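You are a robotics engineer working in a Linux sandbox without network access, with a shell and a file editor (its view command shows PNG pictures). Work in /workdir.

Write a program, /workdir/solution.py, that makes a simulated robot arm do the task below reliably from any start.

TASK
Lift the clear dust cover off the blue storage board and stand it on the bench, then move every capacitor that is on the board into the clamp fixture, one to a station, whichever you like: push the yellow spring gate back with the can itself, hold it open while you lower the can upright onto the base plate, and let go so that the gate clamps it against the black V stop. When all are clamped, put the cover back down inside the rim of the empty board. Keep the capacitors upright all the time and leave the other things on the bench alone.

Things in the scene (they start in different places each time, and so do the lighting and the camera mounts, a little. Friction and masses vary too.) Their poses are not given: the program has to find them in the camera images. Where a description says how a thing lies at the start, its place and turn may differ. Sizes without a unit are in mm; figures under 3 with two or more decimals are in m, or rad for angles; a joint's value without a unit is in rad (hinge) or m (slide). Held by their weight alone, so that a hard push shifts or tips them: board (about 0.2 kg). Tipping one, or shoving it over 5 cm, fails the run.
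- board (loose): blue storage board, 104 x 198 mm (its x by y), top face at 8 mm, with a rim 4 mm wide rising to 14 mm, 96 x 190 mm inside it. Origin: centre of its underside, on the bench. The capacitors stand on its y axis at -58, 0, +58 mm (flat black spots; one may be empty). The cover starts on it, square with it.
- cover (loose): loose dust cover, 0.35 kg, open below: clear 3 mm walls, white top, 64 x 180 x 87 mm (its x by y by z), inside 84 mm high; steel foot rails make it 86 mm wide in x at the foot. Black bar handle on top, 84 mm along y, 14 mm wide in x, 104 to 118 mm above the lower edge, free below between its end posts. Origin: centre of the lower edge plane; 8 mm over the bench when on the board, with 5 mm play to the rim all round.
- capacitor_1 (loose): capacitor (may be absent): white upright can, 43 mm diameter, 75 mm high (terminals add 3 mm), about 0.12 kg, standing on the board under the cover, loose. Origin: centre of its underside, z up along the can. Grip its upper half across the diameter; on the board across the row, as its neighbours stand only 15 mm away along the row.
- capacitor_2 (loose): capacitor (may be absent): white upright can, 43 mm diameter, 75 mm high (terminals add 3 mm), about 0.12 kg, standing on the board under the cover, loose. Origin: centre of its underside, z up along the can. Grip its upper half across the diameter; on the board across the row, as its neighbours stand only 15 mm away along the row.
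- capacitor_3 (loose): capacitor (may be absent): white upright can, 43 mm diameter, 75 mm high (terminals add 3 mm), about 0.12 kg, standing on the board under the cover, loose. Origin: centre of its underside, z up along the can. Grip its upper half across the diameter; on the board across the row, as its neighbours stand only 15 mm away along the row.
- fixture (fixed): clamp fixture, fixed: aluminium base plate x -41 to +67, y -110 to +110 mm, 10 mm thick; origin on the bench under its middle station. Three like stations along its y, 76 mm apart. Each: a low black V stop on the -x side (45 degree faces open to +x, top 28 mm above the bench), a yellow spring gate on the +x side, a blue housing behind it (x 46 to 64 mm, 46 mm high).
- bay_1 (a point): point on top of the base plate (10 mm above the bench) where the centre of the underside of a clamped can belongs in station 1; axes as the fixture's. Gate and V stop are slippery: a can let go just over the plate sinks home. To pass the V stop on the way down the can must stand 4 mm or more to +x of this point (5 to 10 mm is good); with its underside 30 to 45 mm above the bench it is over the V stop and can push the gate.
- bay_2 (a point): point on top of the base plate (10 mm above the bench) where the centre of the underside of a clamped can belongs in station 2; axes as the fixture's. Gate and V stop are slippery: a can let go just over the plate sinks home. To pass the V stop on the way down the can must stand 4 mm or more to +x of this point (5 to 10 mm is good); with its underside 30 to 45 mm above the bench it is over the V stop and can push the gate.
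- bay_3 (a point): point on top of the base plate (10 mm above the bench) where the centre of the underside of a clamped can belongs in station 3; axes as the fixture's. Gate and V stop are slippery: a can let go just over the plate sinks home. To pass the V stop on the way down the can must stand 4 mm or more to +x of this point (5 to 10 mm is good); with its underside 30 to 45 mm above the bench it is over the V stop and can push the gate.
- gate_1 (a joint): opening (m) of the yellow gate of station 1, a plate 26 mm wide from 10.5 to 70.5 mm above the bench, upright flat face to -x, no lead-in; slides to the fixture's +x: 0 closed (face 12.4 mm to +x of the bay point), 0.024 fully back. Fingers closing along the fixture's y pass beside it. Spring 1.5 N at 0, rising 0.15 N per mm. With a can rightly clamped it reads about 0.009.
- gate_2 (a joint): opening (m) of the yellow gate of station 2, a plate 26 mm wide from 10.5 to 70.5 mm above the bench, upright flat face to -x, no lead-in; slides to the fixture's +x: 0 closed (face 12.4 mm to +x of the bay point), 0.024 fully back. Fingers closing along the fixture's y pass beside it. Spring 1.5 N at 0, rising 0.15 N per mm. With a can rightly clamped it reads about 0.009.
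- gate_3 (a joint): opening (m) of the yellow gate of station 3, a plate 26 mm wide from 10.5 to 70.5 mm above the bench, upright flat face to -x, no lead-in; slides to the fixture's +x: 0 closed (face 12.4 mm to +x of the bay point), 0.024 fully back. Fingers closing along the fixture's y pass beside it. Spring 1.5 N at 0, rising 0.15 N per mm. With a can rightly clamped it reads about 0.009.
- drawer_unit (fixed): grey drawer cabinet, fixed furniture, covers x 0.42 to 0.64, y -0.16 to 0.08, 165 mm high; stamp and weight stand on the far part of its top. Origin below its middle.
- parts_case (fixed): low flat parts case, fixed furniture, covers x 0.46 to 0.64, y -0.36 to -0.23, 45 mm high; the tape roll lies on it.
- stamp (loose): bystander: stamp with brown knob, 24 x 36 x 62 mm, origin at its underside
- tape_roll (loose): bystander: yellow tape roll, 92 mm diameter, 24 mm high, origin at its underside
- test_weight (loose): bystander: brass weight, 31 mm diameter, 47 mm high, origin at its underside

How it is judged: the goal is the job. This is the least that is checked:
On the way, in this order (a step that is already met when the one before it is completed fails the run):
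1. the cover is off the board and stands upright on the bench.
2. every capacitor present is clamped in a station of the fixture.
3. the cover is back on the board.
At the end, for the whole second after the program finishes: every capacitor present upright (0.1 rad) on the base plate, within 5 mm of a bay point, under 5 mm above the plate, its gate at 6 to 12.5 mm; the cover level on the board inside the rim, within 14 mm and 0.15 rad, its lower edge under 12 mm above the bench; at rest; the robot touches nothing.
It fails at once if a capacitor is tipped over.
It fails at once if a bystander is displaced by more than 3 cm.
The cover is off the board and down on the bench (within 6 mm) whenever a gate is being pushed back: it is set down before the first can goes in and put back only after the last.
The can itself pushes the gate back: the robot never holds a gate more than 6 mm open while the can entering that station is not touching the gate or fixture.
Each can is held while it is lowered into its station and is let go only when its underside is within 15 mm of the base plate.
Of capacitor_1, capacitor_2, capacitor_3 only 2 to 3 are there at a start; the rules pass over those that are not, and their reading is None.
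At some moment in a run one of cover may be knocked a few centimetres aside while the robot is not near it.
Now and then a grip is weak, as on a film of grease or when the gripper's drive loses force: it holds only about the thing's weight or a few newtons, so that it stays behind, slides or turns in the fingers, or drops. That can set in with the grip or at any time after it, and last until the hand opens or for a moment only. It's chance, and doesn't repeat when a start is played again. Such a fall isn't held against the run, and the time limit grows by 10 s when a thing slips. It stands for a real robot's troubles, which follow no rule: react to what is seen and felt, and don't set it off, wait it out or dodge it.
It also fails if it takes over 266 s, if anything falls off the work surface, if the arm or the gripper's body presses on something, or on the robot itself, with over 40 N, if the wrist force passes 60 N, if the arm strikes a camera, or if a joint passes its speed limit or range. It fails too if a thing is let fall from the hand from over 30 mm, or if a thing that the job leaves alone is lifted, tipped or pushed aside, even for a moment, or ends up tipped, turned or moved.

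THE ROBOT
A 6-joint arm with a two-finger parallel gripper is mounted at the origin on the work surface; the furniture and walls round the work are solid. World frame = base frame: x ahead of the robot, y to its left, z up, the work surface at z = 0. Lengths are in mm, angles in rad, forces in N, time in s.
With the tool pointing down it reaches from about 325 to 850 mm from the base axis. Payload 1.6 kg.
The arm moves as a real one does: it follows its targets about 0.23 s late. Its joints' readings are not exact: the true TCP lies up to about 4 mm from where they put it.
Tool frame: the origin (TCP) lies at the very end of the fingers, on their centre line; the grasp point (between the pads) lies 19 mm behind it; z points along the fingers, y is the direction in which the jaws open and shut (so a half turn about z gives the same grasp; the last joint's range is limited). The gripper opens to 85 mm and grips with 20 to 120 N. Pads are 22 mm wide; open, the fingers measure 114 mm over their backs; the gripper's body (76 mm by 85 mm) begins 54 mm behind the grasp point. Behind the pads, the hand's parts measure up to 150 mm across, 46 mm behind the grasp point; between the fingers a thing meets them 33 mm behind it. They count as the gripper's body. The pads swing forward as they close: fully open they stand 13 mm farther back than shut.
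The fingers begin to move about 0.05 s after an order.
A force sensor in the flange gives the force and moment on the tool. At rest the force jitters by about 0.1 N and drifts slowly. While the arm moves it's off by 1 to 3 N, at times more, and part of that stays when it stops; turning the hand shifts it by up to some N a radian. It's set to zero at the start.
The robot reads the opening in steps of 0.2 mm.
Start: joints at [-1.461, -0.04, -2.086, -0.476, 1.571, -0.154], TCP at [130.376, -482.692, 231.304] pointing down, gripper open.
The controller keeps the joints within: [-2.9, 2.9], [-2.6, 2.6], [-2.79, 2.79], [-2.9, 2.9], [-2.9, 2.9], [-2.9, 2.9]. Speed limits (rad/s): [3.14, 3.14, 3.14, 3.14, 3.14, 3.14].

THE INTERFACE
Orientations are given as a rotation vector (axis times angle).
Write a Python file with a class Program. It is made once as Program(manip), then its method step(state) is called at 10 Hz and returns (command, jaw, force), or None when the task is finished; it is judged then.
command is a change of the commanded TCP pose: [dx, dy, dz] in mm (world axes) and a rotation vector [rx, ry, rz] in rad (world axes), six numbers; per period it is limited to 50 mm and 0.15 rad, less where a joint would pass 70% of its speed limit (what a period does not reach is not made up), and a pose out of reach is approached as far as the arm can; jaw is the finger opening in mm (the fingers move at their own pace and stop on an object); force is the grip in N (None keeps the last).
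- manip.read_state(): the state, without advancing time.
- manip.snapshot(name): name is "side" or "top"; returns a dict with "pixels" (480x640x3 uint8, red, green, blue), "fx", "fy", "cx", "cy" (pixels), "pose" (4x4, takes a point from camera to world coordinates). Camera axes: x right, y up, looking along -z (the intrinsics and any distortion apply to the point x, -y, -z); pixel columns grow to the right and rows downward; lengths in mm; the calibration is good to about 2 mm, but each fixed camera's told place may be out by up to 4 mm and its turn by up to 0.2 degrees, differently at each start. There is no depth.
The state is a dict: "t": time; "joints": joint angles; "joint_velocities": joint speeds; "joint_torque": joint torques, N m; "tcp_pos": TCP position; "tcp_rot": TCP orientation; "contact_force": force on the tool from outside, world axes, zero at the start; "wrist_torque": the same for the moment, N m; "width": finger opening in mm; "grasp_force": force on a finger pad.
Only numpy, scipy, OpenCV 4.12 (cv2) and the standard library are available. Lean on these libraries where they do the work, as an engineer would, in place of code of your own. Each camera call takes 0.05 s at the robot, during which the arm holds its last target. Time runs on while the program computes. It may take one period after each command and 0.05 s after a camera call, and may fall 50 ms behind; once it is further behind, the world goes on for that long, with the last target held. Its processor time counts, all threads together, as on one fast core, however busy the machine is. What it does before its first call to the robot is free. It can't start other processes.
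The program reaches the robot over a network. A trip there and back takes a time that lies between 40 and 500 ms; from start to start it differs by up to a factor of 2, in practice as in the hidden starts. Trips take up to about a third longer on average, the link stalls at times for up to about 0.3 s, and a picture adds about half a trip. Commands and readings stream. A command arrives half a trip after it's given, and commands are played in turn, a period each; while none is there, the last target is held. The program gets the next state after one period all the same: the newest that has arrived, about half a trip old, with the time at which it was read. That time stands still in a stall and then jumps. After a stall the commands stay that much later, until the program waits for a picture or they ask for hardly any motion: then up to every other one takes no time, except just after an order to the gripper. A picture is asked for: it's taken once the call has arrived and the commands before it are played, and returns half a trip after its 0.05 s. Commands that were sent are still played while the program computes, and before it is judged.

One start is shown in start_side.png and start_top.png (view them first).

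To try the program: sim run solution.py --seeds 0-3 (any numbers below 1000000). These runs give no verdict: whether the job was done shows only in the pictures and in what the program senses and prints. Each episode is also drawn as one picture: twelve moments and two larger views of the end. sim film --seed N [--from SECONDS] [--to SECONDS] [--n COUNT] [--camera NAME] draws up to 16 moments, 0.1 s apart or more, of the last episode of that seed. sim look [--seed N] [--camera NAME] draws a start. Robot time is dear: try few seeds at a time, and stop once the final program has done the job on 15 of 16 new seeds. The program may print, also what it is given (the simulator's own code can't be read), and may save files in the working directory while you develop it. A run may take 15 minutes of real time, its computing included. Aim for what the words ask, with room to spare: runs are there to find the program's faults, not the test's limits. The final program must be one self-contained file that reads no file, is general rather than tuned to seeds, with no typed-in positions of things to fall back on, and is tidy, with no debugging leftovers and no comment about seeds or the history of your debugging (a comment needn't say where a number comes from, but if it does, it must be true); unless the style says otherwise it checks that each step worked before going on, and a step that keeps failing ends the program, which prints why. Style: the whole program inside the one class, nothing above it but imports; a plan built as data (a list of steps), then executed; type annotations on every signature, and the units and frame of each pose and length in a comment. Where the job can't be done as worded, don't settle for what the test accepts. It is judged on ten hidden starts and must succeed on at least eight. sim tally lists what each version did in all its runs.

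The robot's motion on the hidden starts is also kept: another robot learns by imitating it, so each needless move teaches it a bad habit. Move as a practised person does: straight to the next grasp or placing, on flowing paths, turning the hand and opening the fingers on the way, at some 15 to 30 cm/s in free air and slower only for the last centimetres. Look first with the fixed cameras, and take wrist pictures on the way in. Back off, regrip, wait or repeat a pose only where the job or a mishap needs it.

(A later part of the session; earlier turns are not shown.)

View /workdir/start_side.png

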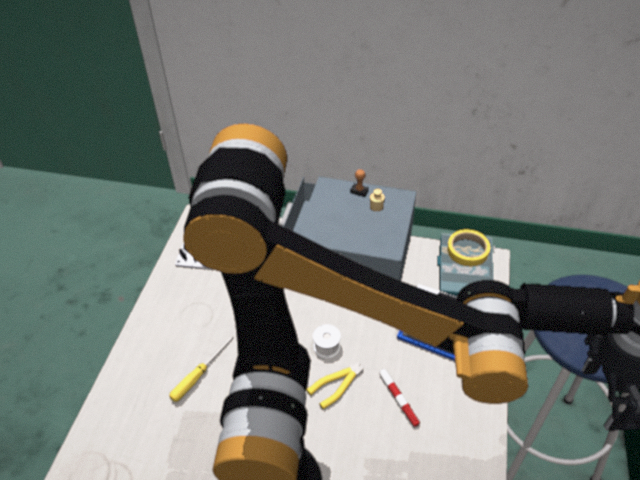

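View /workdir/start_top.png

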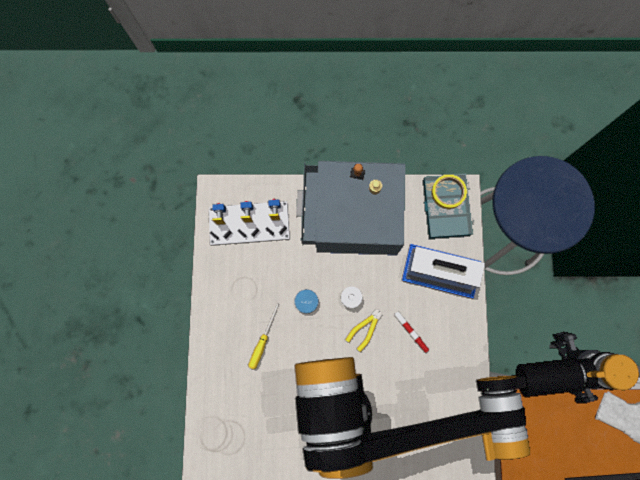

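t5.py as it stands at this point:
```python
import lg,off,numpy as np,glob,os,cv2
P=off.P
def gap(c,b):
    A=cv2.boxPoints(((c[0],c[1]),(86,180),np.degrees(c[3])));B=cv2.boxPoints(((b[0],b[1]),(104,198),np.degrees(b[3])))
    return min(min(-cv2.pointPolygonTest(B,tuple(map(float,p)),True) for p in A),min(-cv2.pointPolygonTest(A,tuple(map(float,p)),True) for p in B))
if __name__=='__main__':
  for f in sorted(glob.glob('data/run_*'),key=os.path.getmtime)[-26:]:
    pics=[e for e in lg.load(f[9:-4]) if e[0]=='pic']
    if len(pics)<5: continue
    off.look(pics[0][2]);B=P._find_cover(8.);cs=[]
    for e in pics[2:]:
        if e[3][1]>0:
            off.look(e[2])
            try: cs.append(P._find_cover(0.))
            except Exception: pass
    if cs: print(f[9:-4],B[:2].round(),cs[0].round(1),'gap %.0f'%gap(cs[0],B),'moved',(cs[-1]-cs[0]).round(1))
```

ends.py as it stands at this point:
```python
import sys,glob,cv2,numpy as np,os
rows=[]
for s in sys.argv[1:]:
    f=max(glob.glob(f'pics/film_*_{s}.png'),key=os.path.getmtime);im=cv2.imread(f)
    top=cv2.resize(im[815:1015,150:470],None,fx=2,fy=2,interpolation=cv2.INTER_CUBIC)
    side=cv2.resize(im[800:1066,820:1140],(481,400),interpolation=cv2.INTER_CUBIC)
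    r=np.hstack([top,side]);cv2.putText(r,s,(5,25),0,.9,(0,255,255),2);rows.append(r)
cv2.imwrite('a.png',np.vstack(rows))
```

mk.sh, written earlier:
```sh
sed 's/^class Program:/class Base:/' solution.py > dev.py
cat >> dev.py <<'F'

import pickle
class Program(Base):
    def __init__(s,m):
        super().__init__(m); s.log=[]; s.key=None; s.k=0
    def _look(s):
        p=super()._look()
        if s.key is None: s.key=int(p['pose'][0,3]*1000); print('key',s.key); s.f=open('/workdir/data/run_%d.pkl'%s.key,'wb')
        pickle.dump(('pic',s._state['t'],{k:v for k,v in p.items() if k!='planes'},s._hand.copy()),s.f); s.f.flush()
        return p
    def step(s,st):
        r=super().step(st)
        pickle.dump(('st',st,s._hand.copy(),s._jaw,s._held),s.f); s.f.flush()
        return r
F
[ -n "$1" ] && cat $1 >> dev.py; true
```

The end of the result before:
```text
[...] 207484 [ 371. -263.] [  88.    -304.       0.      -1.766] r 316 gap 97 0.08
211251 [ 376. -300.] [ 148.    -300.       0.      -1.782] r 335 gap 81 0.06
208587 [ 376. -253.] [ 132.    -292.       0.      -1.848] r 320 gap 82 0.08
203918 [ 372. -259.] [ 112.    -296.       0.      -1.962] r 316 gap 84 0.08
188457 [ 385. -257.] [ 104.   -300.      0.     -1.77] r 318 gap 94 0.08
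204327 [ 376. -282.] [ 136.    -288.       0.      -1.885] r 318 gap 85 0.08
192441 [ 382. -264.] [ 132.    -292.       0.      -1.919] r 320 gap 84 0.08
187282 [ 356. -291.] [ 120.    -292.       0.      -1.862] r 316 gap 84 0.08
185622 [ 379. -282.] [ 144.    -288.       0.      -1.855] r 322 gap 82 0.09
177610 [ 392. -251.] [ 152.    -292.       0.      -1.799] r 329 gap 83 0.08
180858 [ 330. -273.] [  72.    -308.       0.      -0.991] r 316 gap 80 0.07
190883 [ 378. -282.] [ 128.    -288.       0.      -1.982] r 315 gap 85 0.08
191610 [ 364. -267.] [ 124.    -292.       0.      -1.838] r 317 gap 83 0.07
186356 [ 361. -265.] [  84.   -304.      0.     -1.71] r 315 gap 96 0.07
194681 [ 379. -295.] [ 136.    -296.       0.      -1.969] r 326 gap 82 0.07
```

```bash
cd /workdir; sh mk.sh; sim run dev.py --seeds 104,215; python3 t5.py | tail -2; python3 ends.py 104 215
```

```text
seed 104: ran (41.53 s)
  peaks (forces smoothed over 0.04 s; joint_speed as a share of its limit): {'wrist_N': 14.71, 'joint_speed': 0.36}
  printed:
    key 180858
    Done: 2 capacitors clamped and the cover is back.
seed 215: ran (52.12 s)
  peaks (forces smoothed over 0.04 s; joint_speed as a share of its limit): {'wrist_N': 14.18, 'joint_speed': 0.35}
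  printed:
    key 194681
    Done: 3 capacitors clamped and the cover is back.
seed 104 drawn, picture: /workdir/pics/film_74_104.png
seed 215 drawn, picture: /workdir/pics/film_74_215.png
2 run
180858 [ 330. -273.] [  72.  -306.3    0.    -1. ] gap 81 moved [-76.   48.3   0.    0. ]
194681 [ 379. -295.] [ 136.  -296.     0.     1.2] gap 82 moved [ 71. -44.   0.   0.]
```

View /workdir/pics/film_74_104.png

```bash
cd /workdir; sim run solution.py --seeds 300-303; python3 ends.py 300 301 302 303
```

View /workdir/a.png

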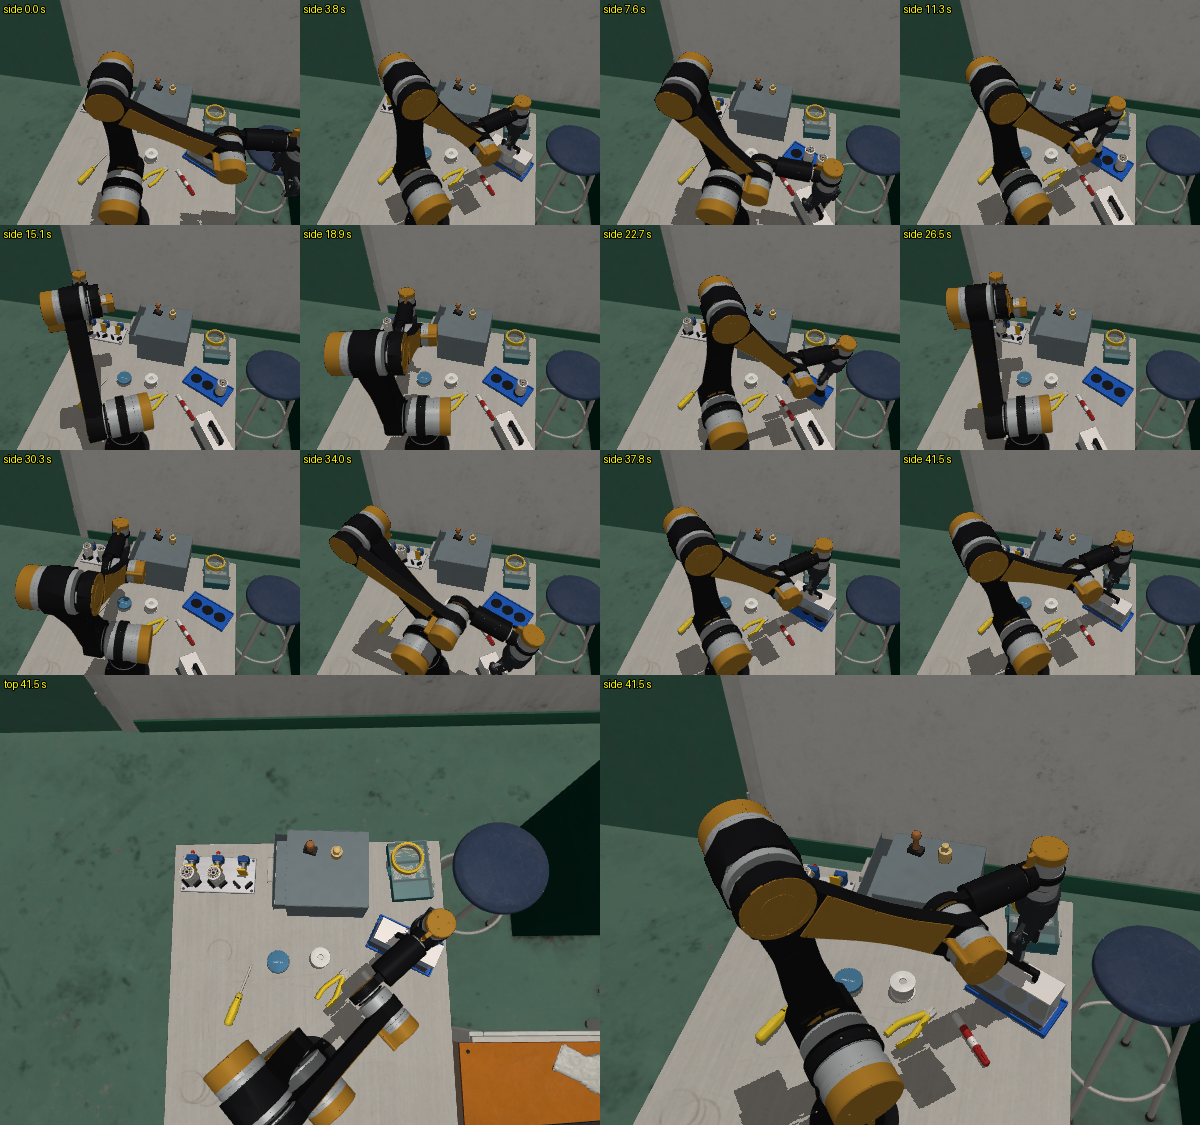

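```text
seed 300: ran (56.08 s, 0.12 s of it while the program computed)
  peaks (forces smoothed over 0.04 s; joint_speed as a share of its limit): {'wrist_N': 31.55, 'joint_speed': 0.33}
  printed:
    13.0 s: could not clamp a can: the grip has gone weak.
    Done: 3 capacitors clamped and the cover is back.
seed 301: ran (54.05 s, 0.06 s of it while the program computed)
  peaks (forces smoothed over 0.04 s; joint_speed as a share of its limit): {'wrist_N': 20.87, 'joint_speed': 0.31}
  printed:
    Done: 3 capacitors clamped and the cover is back.
seed 302: ran (40.55 s)
  peaks (forces smoothed over 0.04 s; joint_speed as a share of its limit): {'wrist_N': 16.48, 'joint_speed': 0.32}
  printed:
    Done: 2 capacitors clamped and the cover is back.
seed 303: ran (53.46 s)
  peaks (forces smoothed over 0.04 s; joint_speed as a share of its limit): {'wrist_N': 17.22, 'joint_speed': 0.3}
  printed:
    Done: 3 capacitors clamped and the cover is back.
seed 300 drawn, picture: /workdir/pics/film_78_300.png
seed 301 drawn, picture: /workdir/pics/film_78_301.png
seed 302 drawn, picture: /workdir/pics/film_78_302.png
seed 303 drawn, picture: /workdir/pics/film_78_303.png
4 run
```

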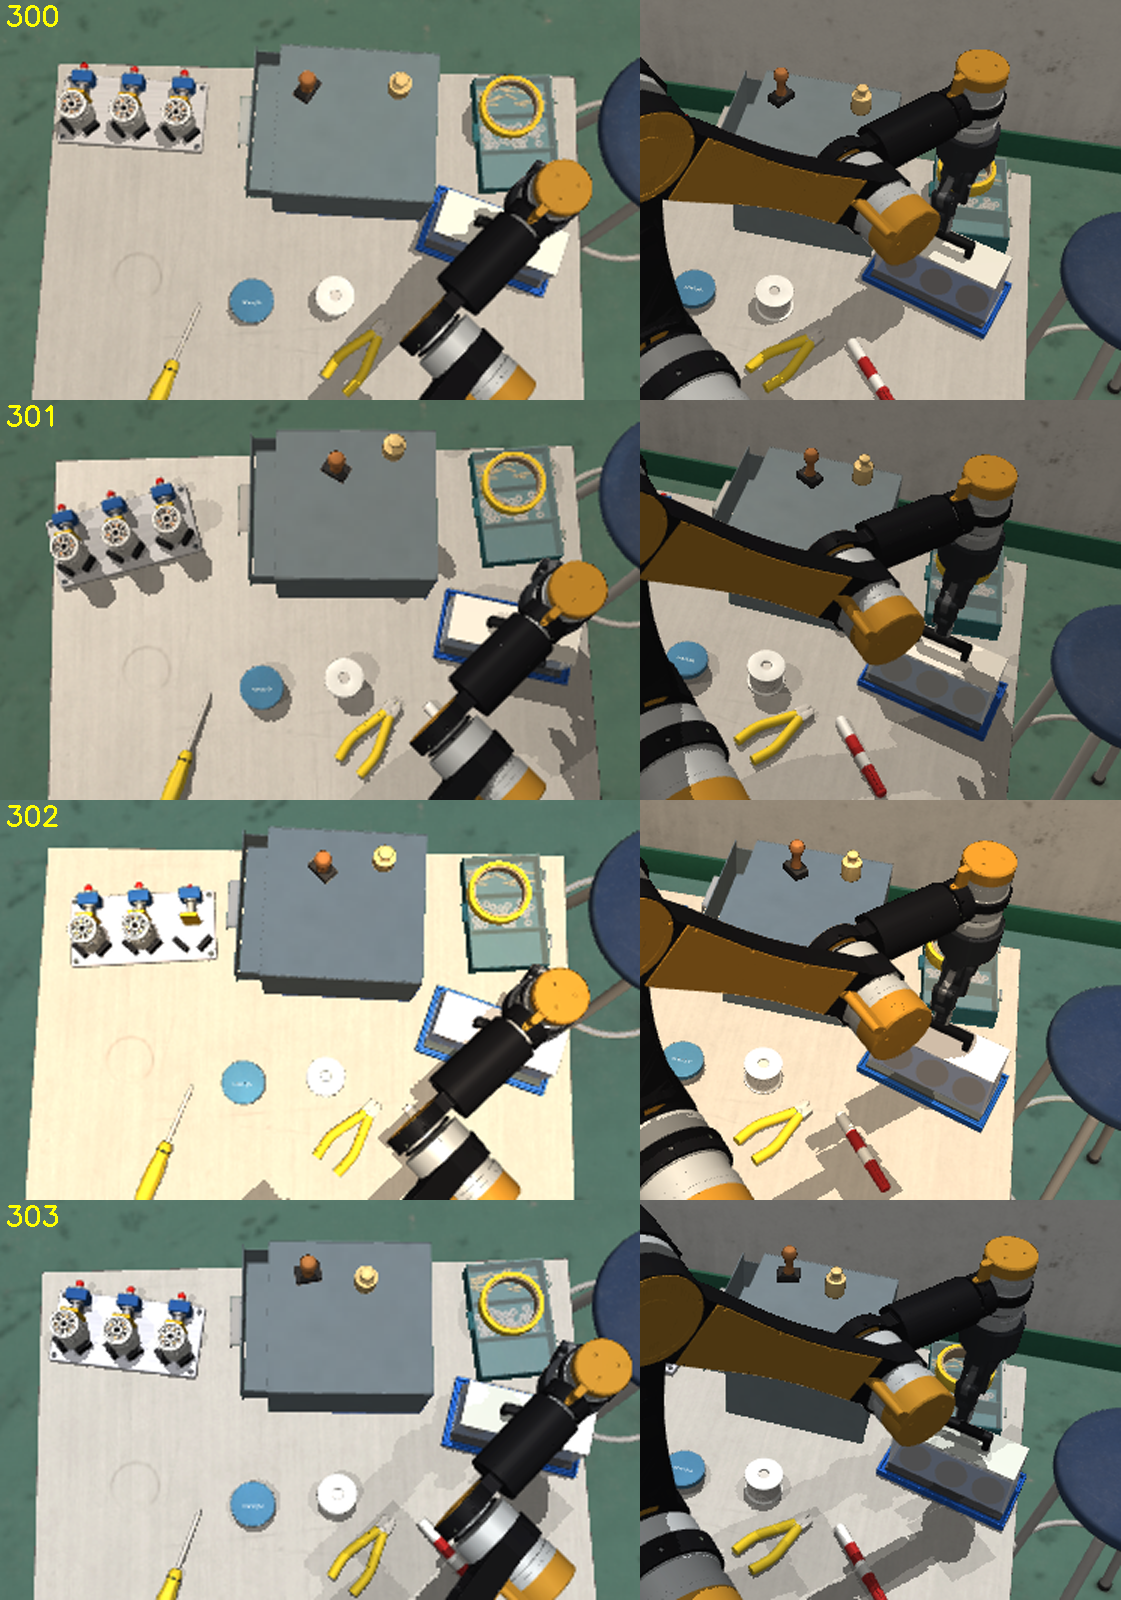

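```bash
cd /workdir; sim run solution.py --seeds 304-307 | grep -v drawn; python3 ends.py 304 305 306 307
```

View /workdir/a.png

```text
seed 304: ran (57.35 s, 0.08 s of it while the program computed)
  peaks (forces smoothed over 0.04 s; joint_speed as a share of its limit): {'wrist_N': 37.23, 'joint_speed': 0.42}
  printed:
    13.2 s: could not clamp a can: the grip has gone weak.
    Done: 3 capacitors clamped and the cover is back.
seed 305: ran (41.72 s)
  peaks (forces smoothed over 0.04 s; joint_speed as a share of its limit): {'wrist_N': 11.83, 'joint_speed': 0.34}
  printed:
    Done: 2 capacitors clamped and the cover is back.
seed 306: ran (40.84 s, 0.05 s of it while the program computed)
  peaks (forces smoothed over 0.04 s; joint_speed as a share of its limit): {'wrist_N': 12.73, 'joint_speed': 0.36}
  printed:
    Done: 2 capacitors clamped and the cover is back.
seed 307: ran (53.29 s, 0.05 s of it while the program computed)
  peaks (forces smoothed over 0.04 s; joint_speed as a share of its limit): {'wrist_N': 18.36, 'joint_speed': 0.31}
  printed:
    Done: 3 capacitors clamped and the cover is back.
4 run
```

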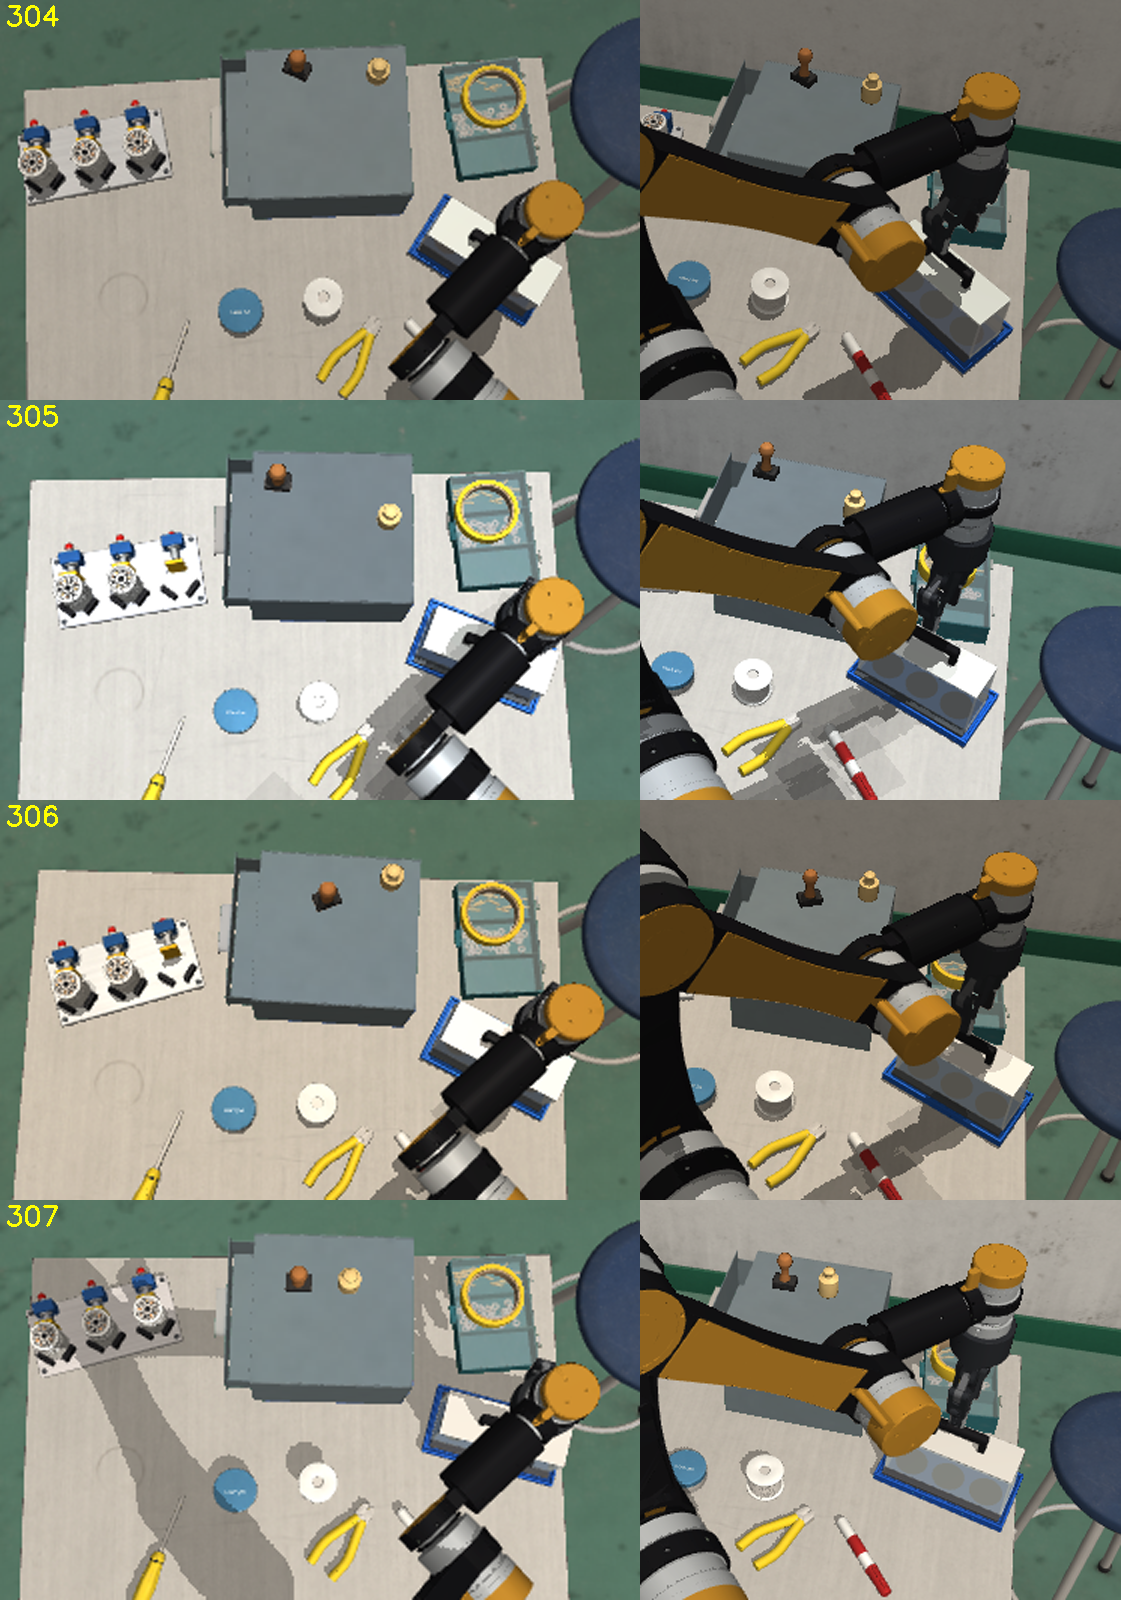

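```bash
cd /workdir; sim run solution.py --seeds 308-311 | grep -v drawn; python3 ends.py 308 309 310 311
```

View /workdir/a.png

```text
seed 308: ran (52.76 s)
  peaks (forces smoothed over 0.04 s; joint_speed as a share of its limit): {'wrist_N': 17.44, 'joint_speed': 0.32}
  printed:
    45.3 s: could not cover the board: the grip has gone weak.
    Done: 3 capacitors clamped and the cover is back.
seed 309: ran (50.69 s)
  peaks (forces smoothed over 0.04 s; joint_speed as a share of its limit): {'wrist_N': 14.44, 'joint_speed': 0.38}
  printed:
    Done: 3 capacitors clamped and the cover is back.
seed 310: ran (52.77 s)
  peaks (forces smoothed over 0.04 s; joint_speed as a share of its limit): {'wrist_N': 14.42, 'joint_speed': 0.34}
  printed:
    10.9 s: could not clamp a can: the grip has gone weak.
    Done: 3 capacitors clamped and the cover is back.
seed 311: ran (42.07 s)
  peaks (forces smoothed over 0.04 s; joint_speed as a share of its limit): {'wrist_N': 16.33, 'joint_speed': 0.41}
  printed:
    Done: 2 capacitors clamped and the cover is back.
4 run
```

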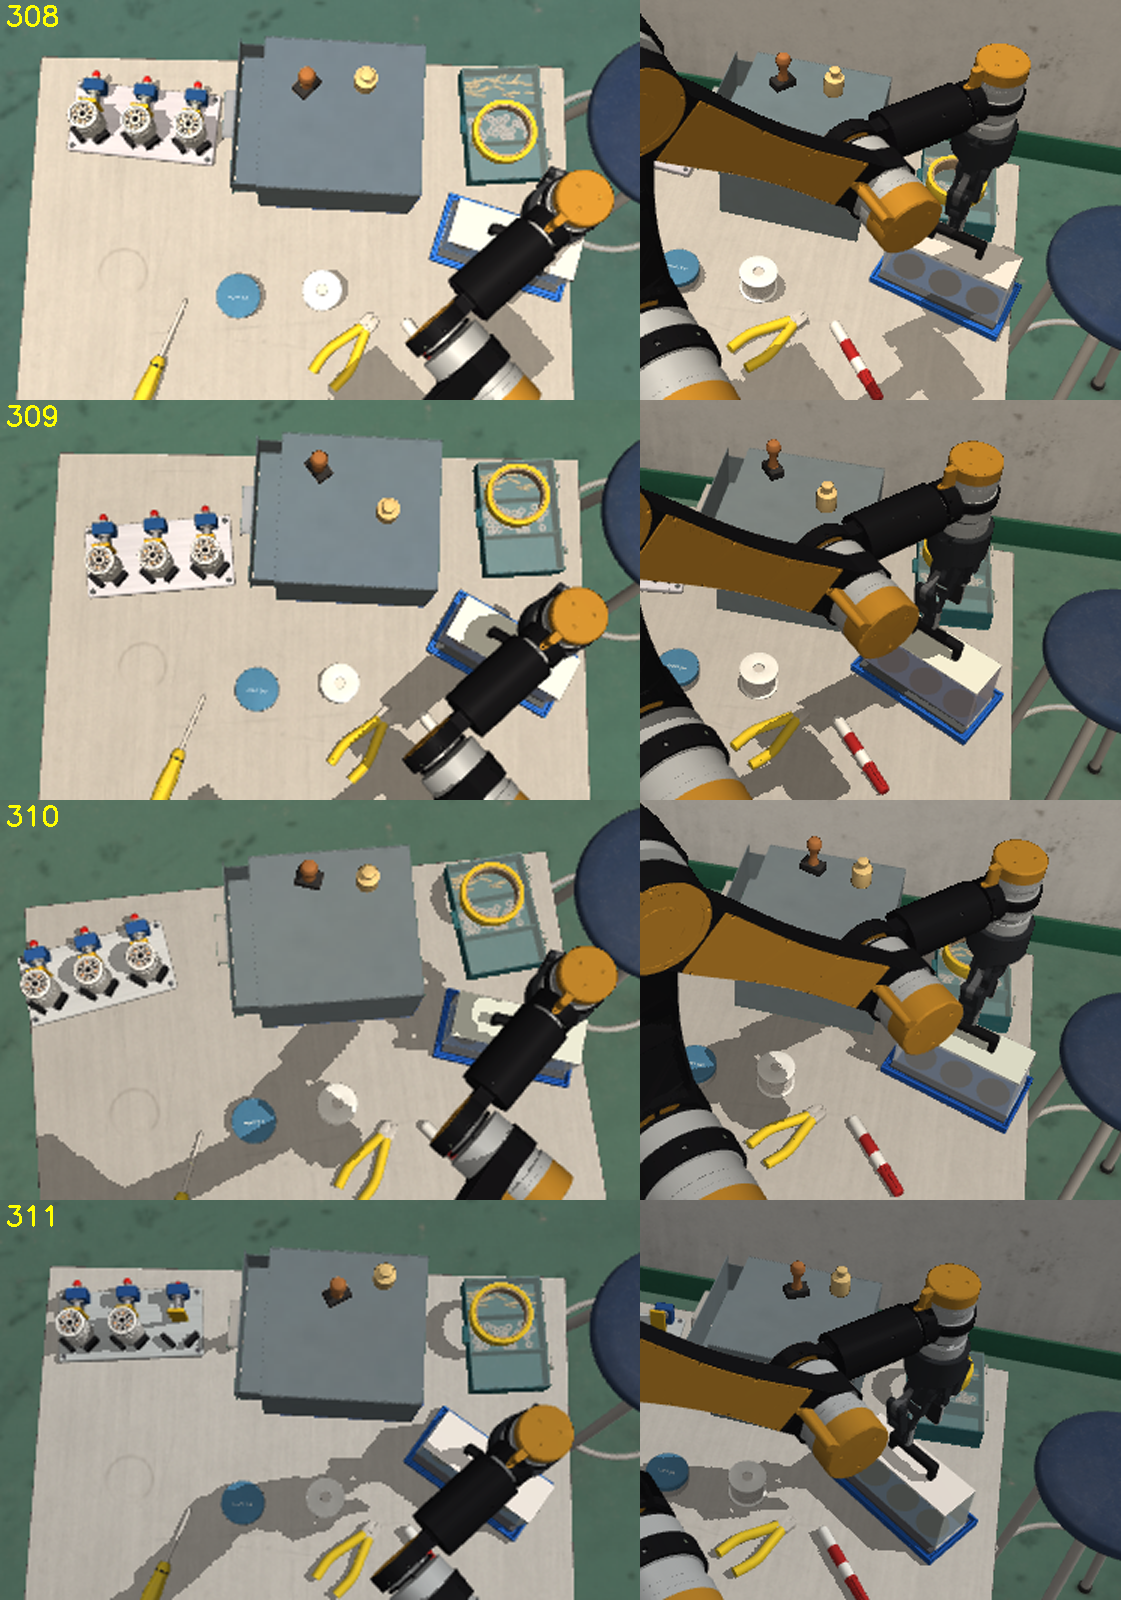

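```bash
cd /workdir; sim run solution.py --seeds 312-315 | grep -v drawn; python3 ends.py 312 313 314 315; sim tally | tail -5; grep -nE "seed|open\(|pickle" solution.py; python3 -m pyflakes solution.py 2>&1 | head -3; wc -l solution.py
```

View /workdir/a.png

```text
seed 312: ran (55.3 s)
  peaks (forces smoothed over 0.04 s; joint_speed as a share of its limit): {'wrist_N': 15.6, 'joint_speed': 0.33}
  printed:
    32.7 s: could not clamp a can: the grip has gone weak.
    46.1 s: could not cover the board: the grip has gone weak.
    Done: 3 capacitors clamped and the cover is back.
seed 313: ran (41.33 s)
  peaks (forces smoothed over 0.04 s; joint_speed as a share of its limit): {'wrist_N': 18.22, 'joint_speed': 0.31}
  printed:
    Done: 2 capacitors clamped and the cover is back.
seed 314: ran (53.14 s)
  peaks (forces smoothed over 0.04 s; joint_speed as a share of its limit): {'wrist_N': 12.96, 'joint_speed': 0.38}
  printed:
    Done: 3 capacitors clamped and the cover is back.
seed 315: ran (51.25 s)
  peaks (forces smoothed over 0.04 s; joint_speed as a share of its limit): {'wrist_N': 15.23, 'joint_speed': 0.31}
  printed:
    Done: 3 capacitors clamped and the cover is back.
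4 run
version 19, dev.py: 2 runs, on seeds 101,103; peak wrist force 27 N, highest fall 0 mm, largest shift of a thing to be left alone 0 mm
version 20, solution.py: 16 runs, on seeds 200-215; peak wrist force 38 N, highest fall 3 mm, largest shift of a thing to be left alone 0 mm
version 21, dev.py: 1 runs, on seeds 215; peak wrist force 63 N, highest fall 0 mm, largest shift of a thing to be left alone 0 mm
version 22, dev.py: 2 runs, on seeds 104,215; peak wrist force 15 N, highest fall 0 mm, largest shift of a thing to be left alone 0 mm
version 23, solution.py as it stands: 16 runs, on seeds 300-315; peak wrist force 37 N, highest fall 1 mm, largest shift of a thing to be left alone 0 mm
854 solution.py
```

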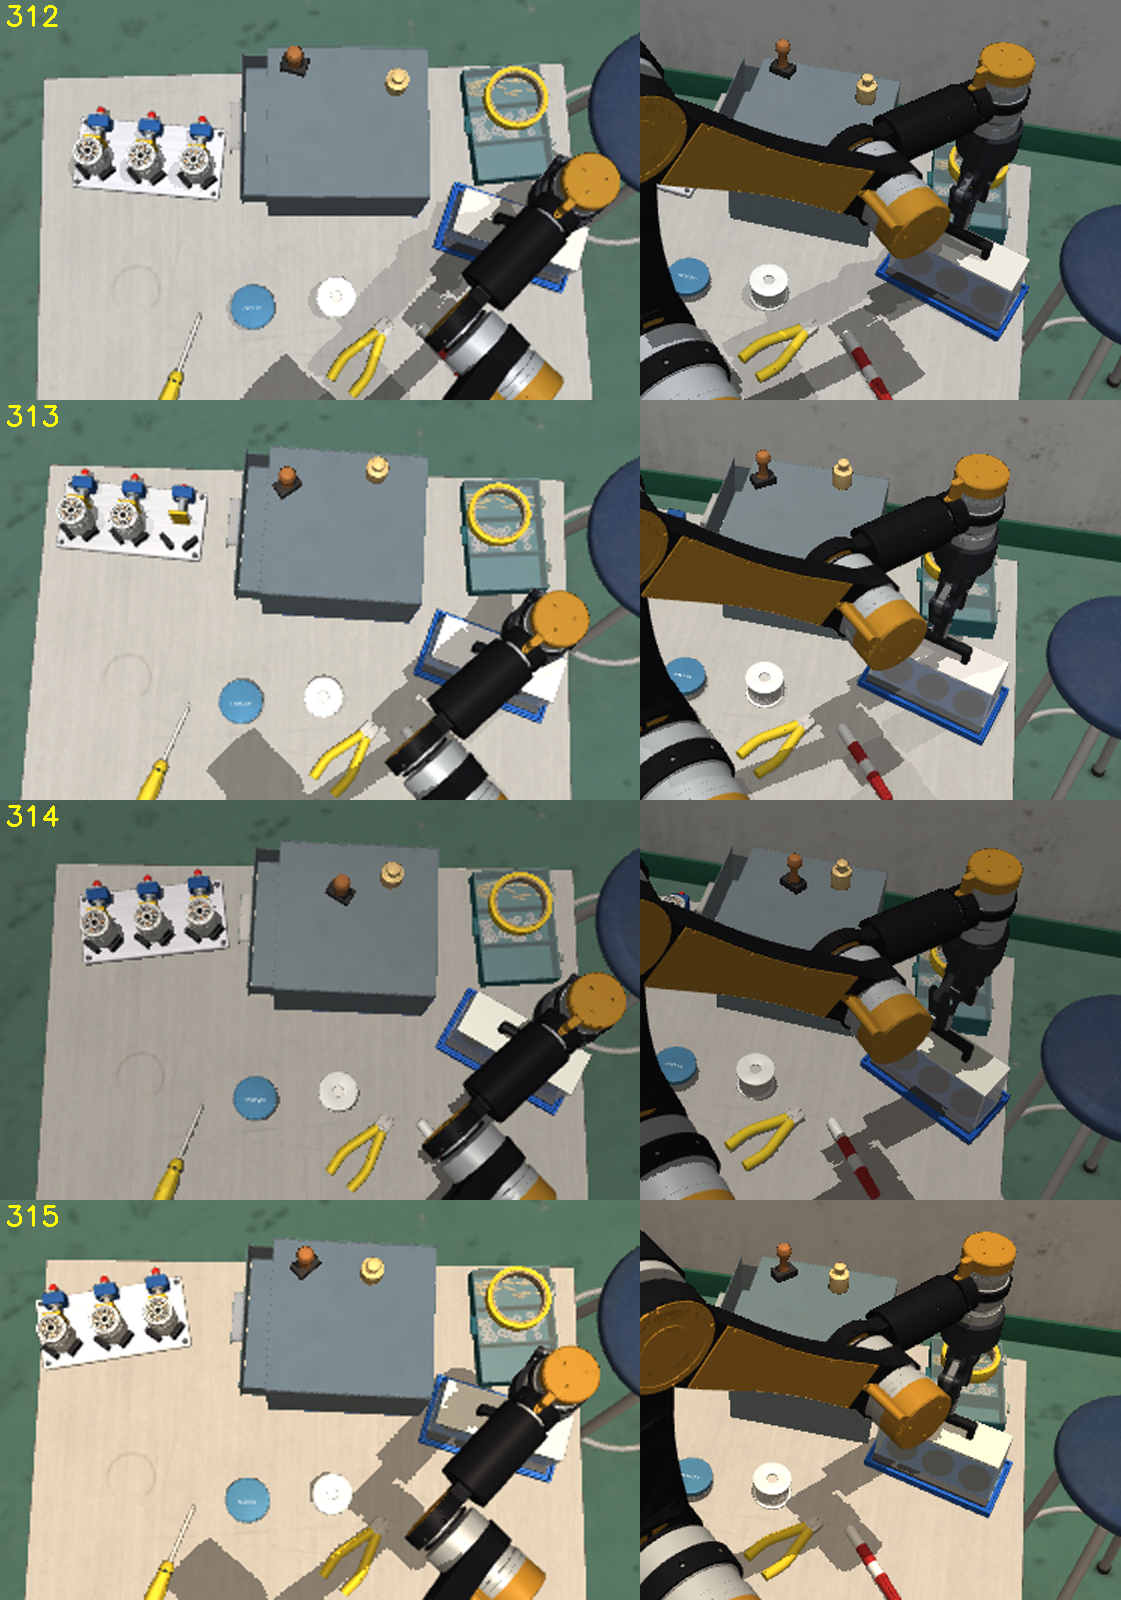

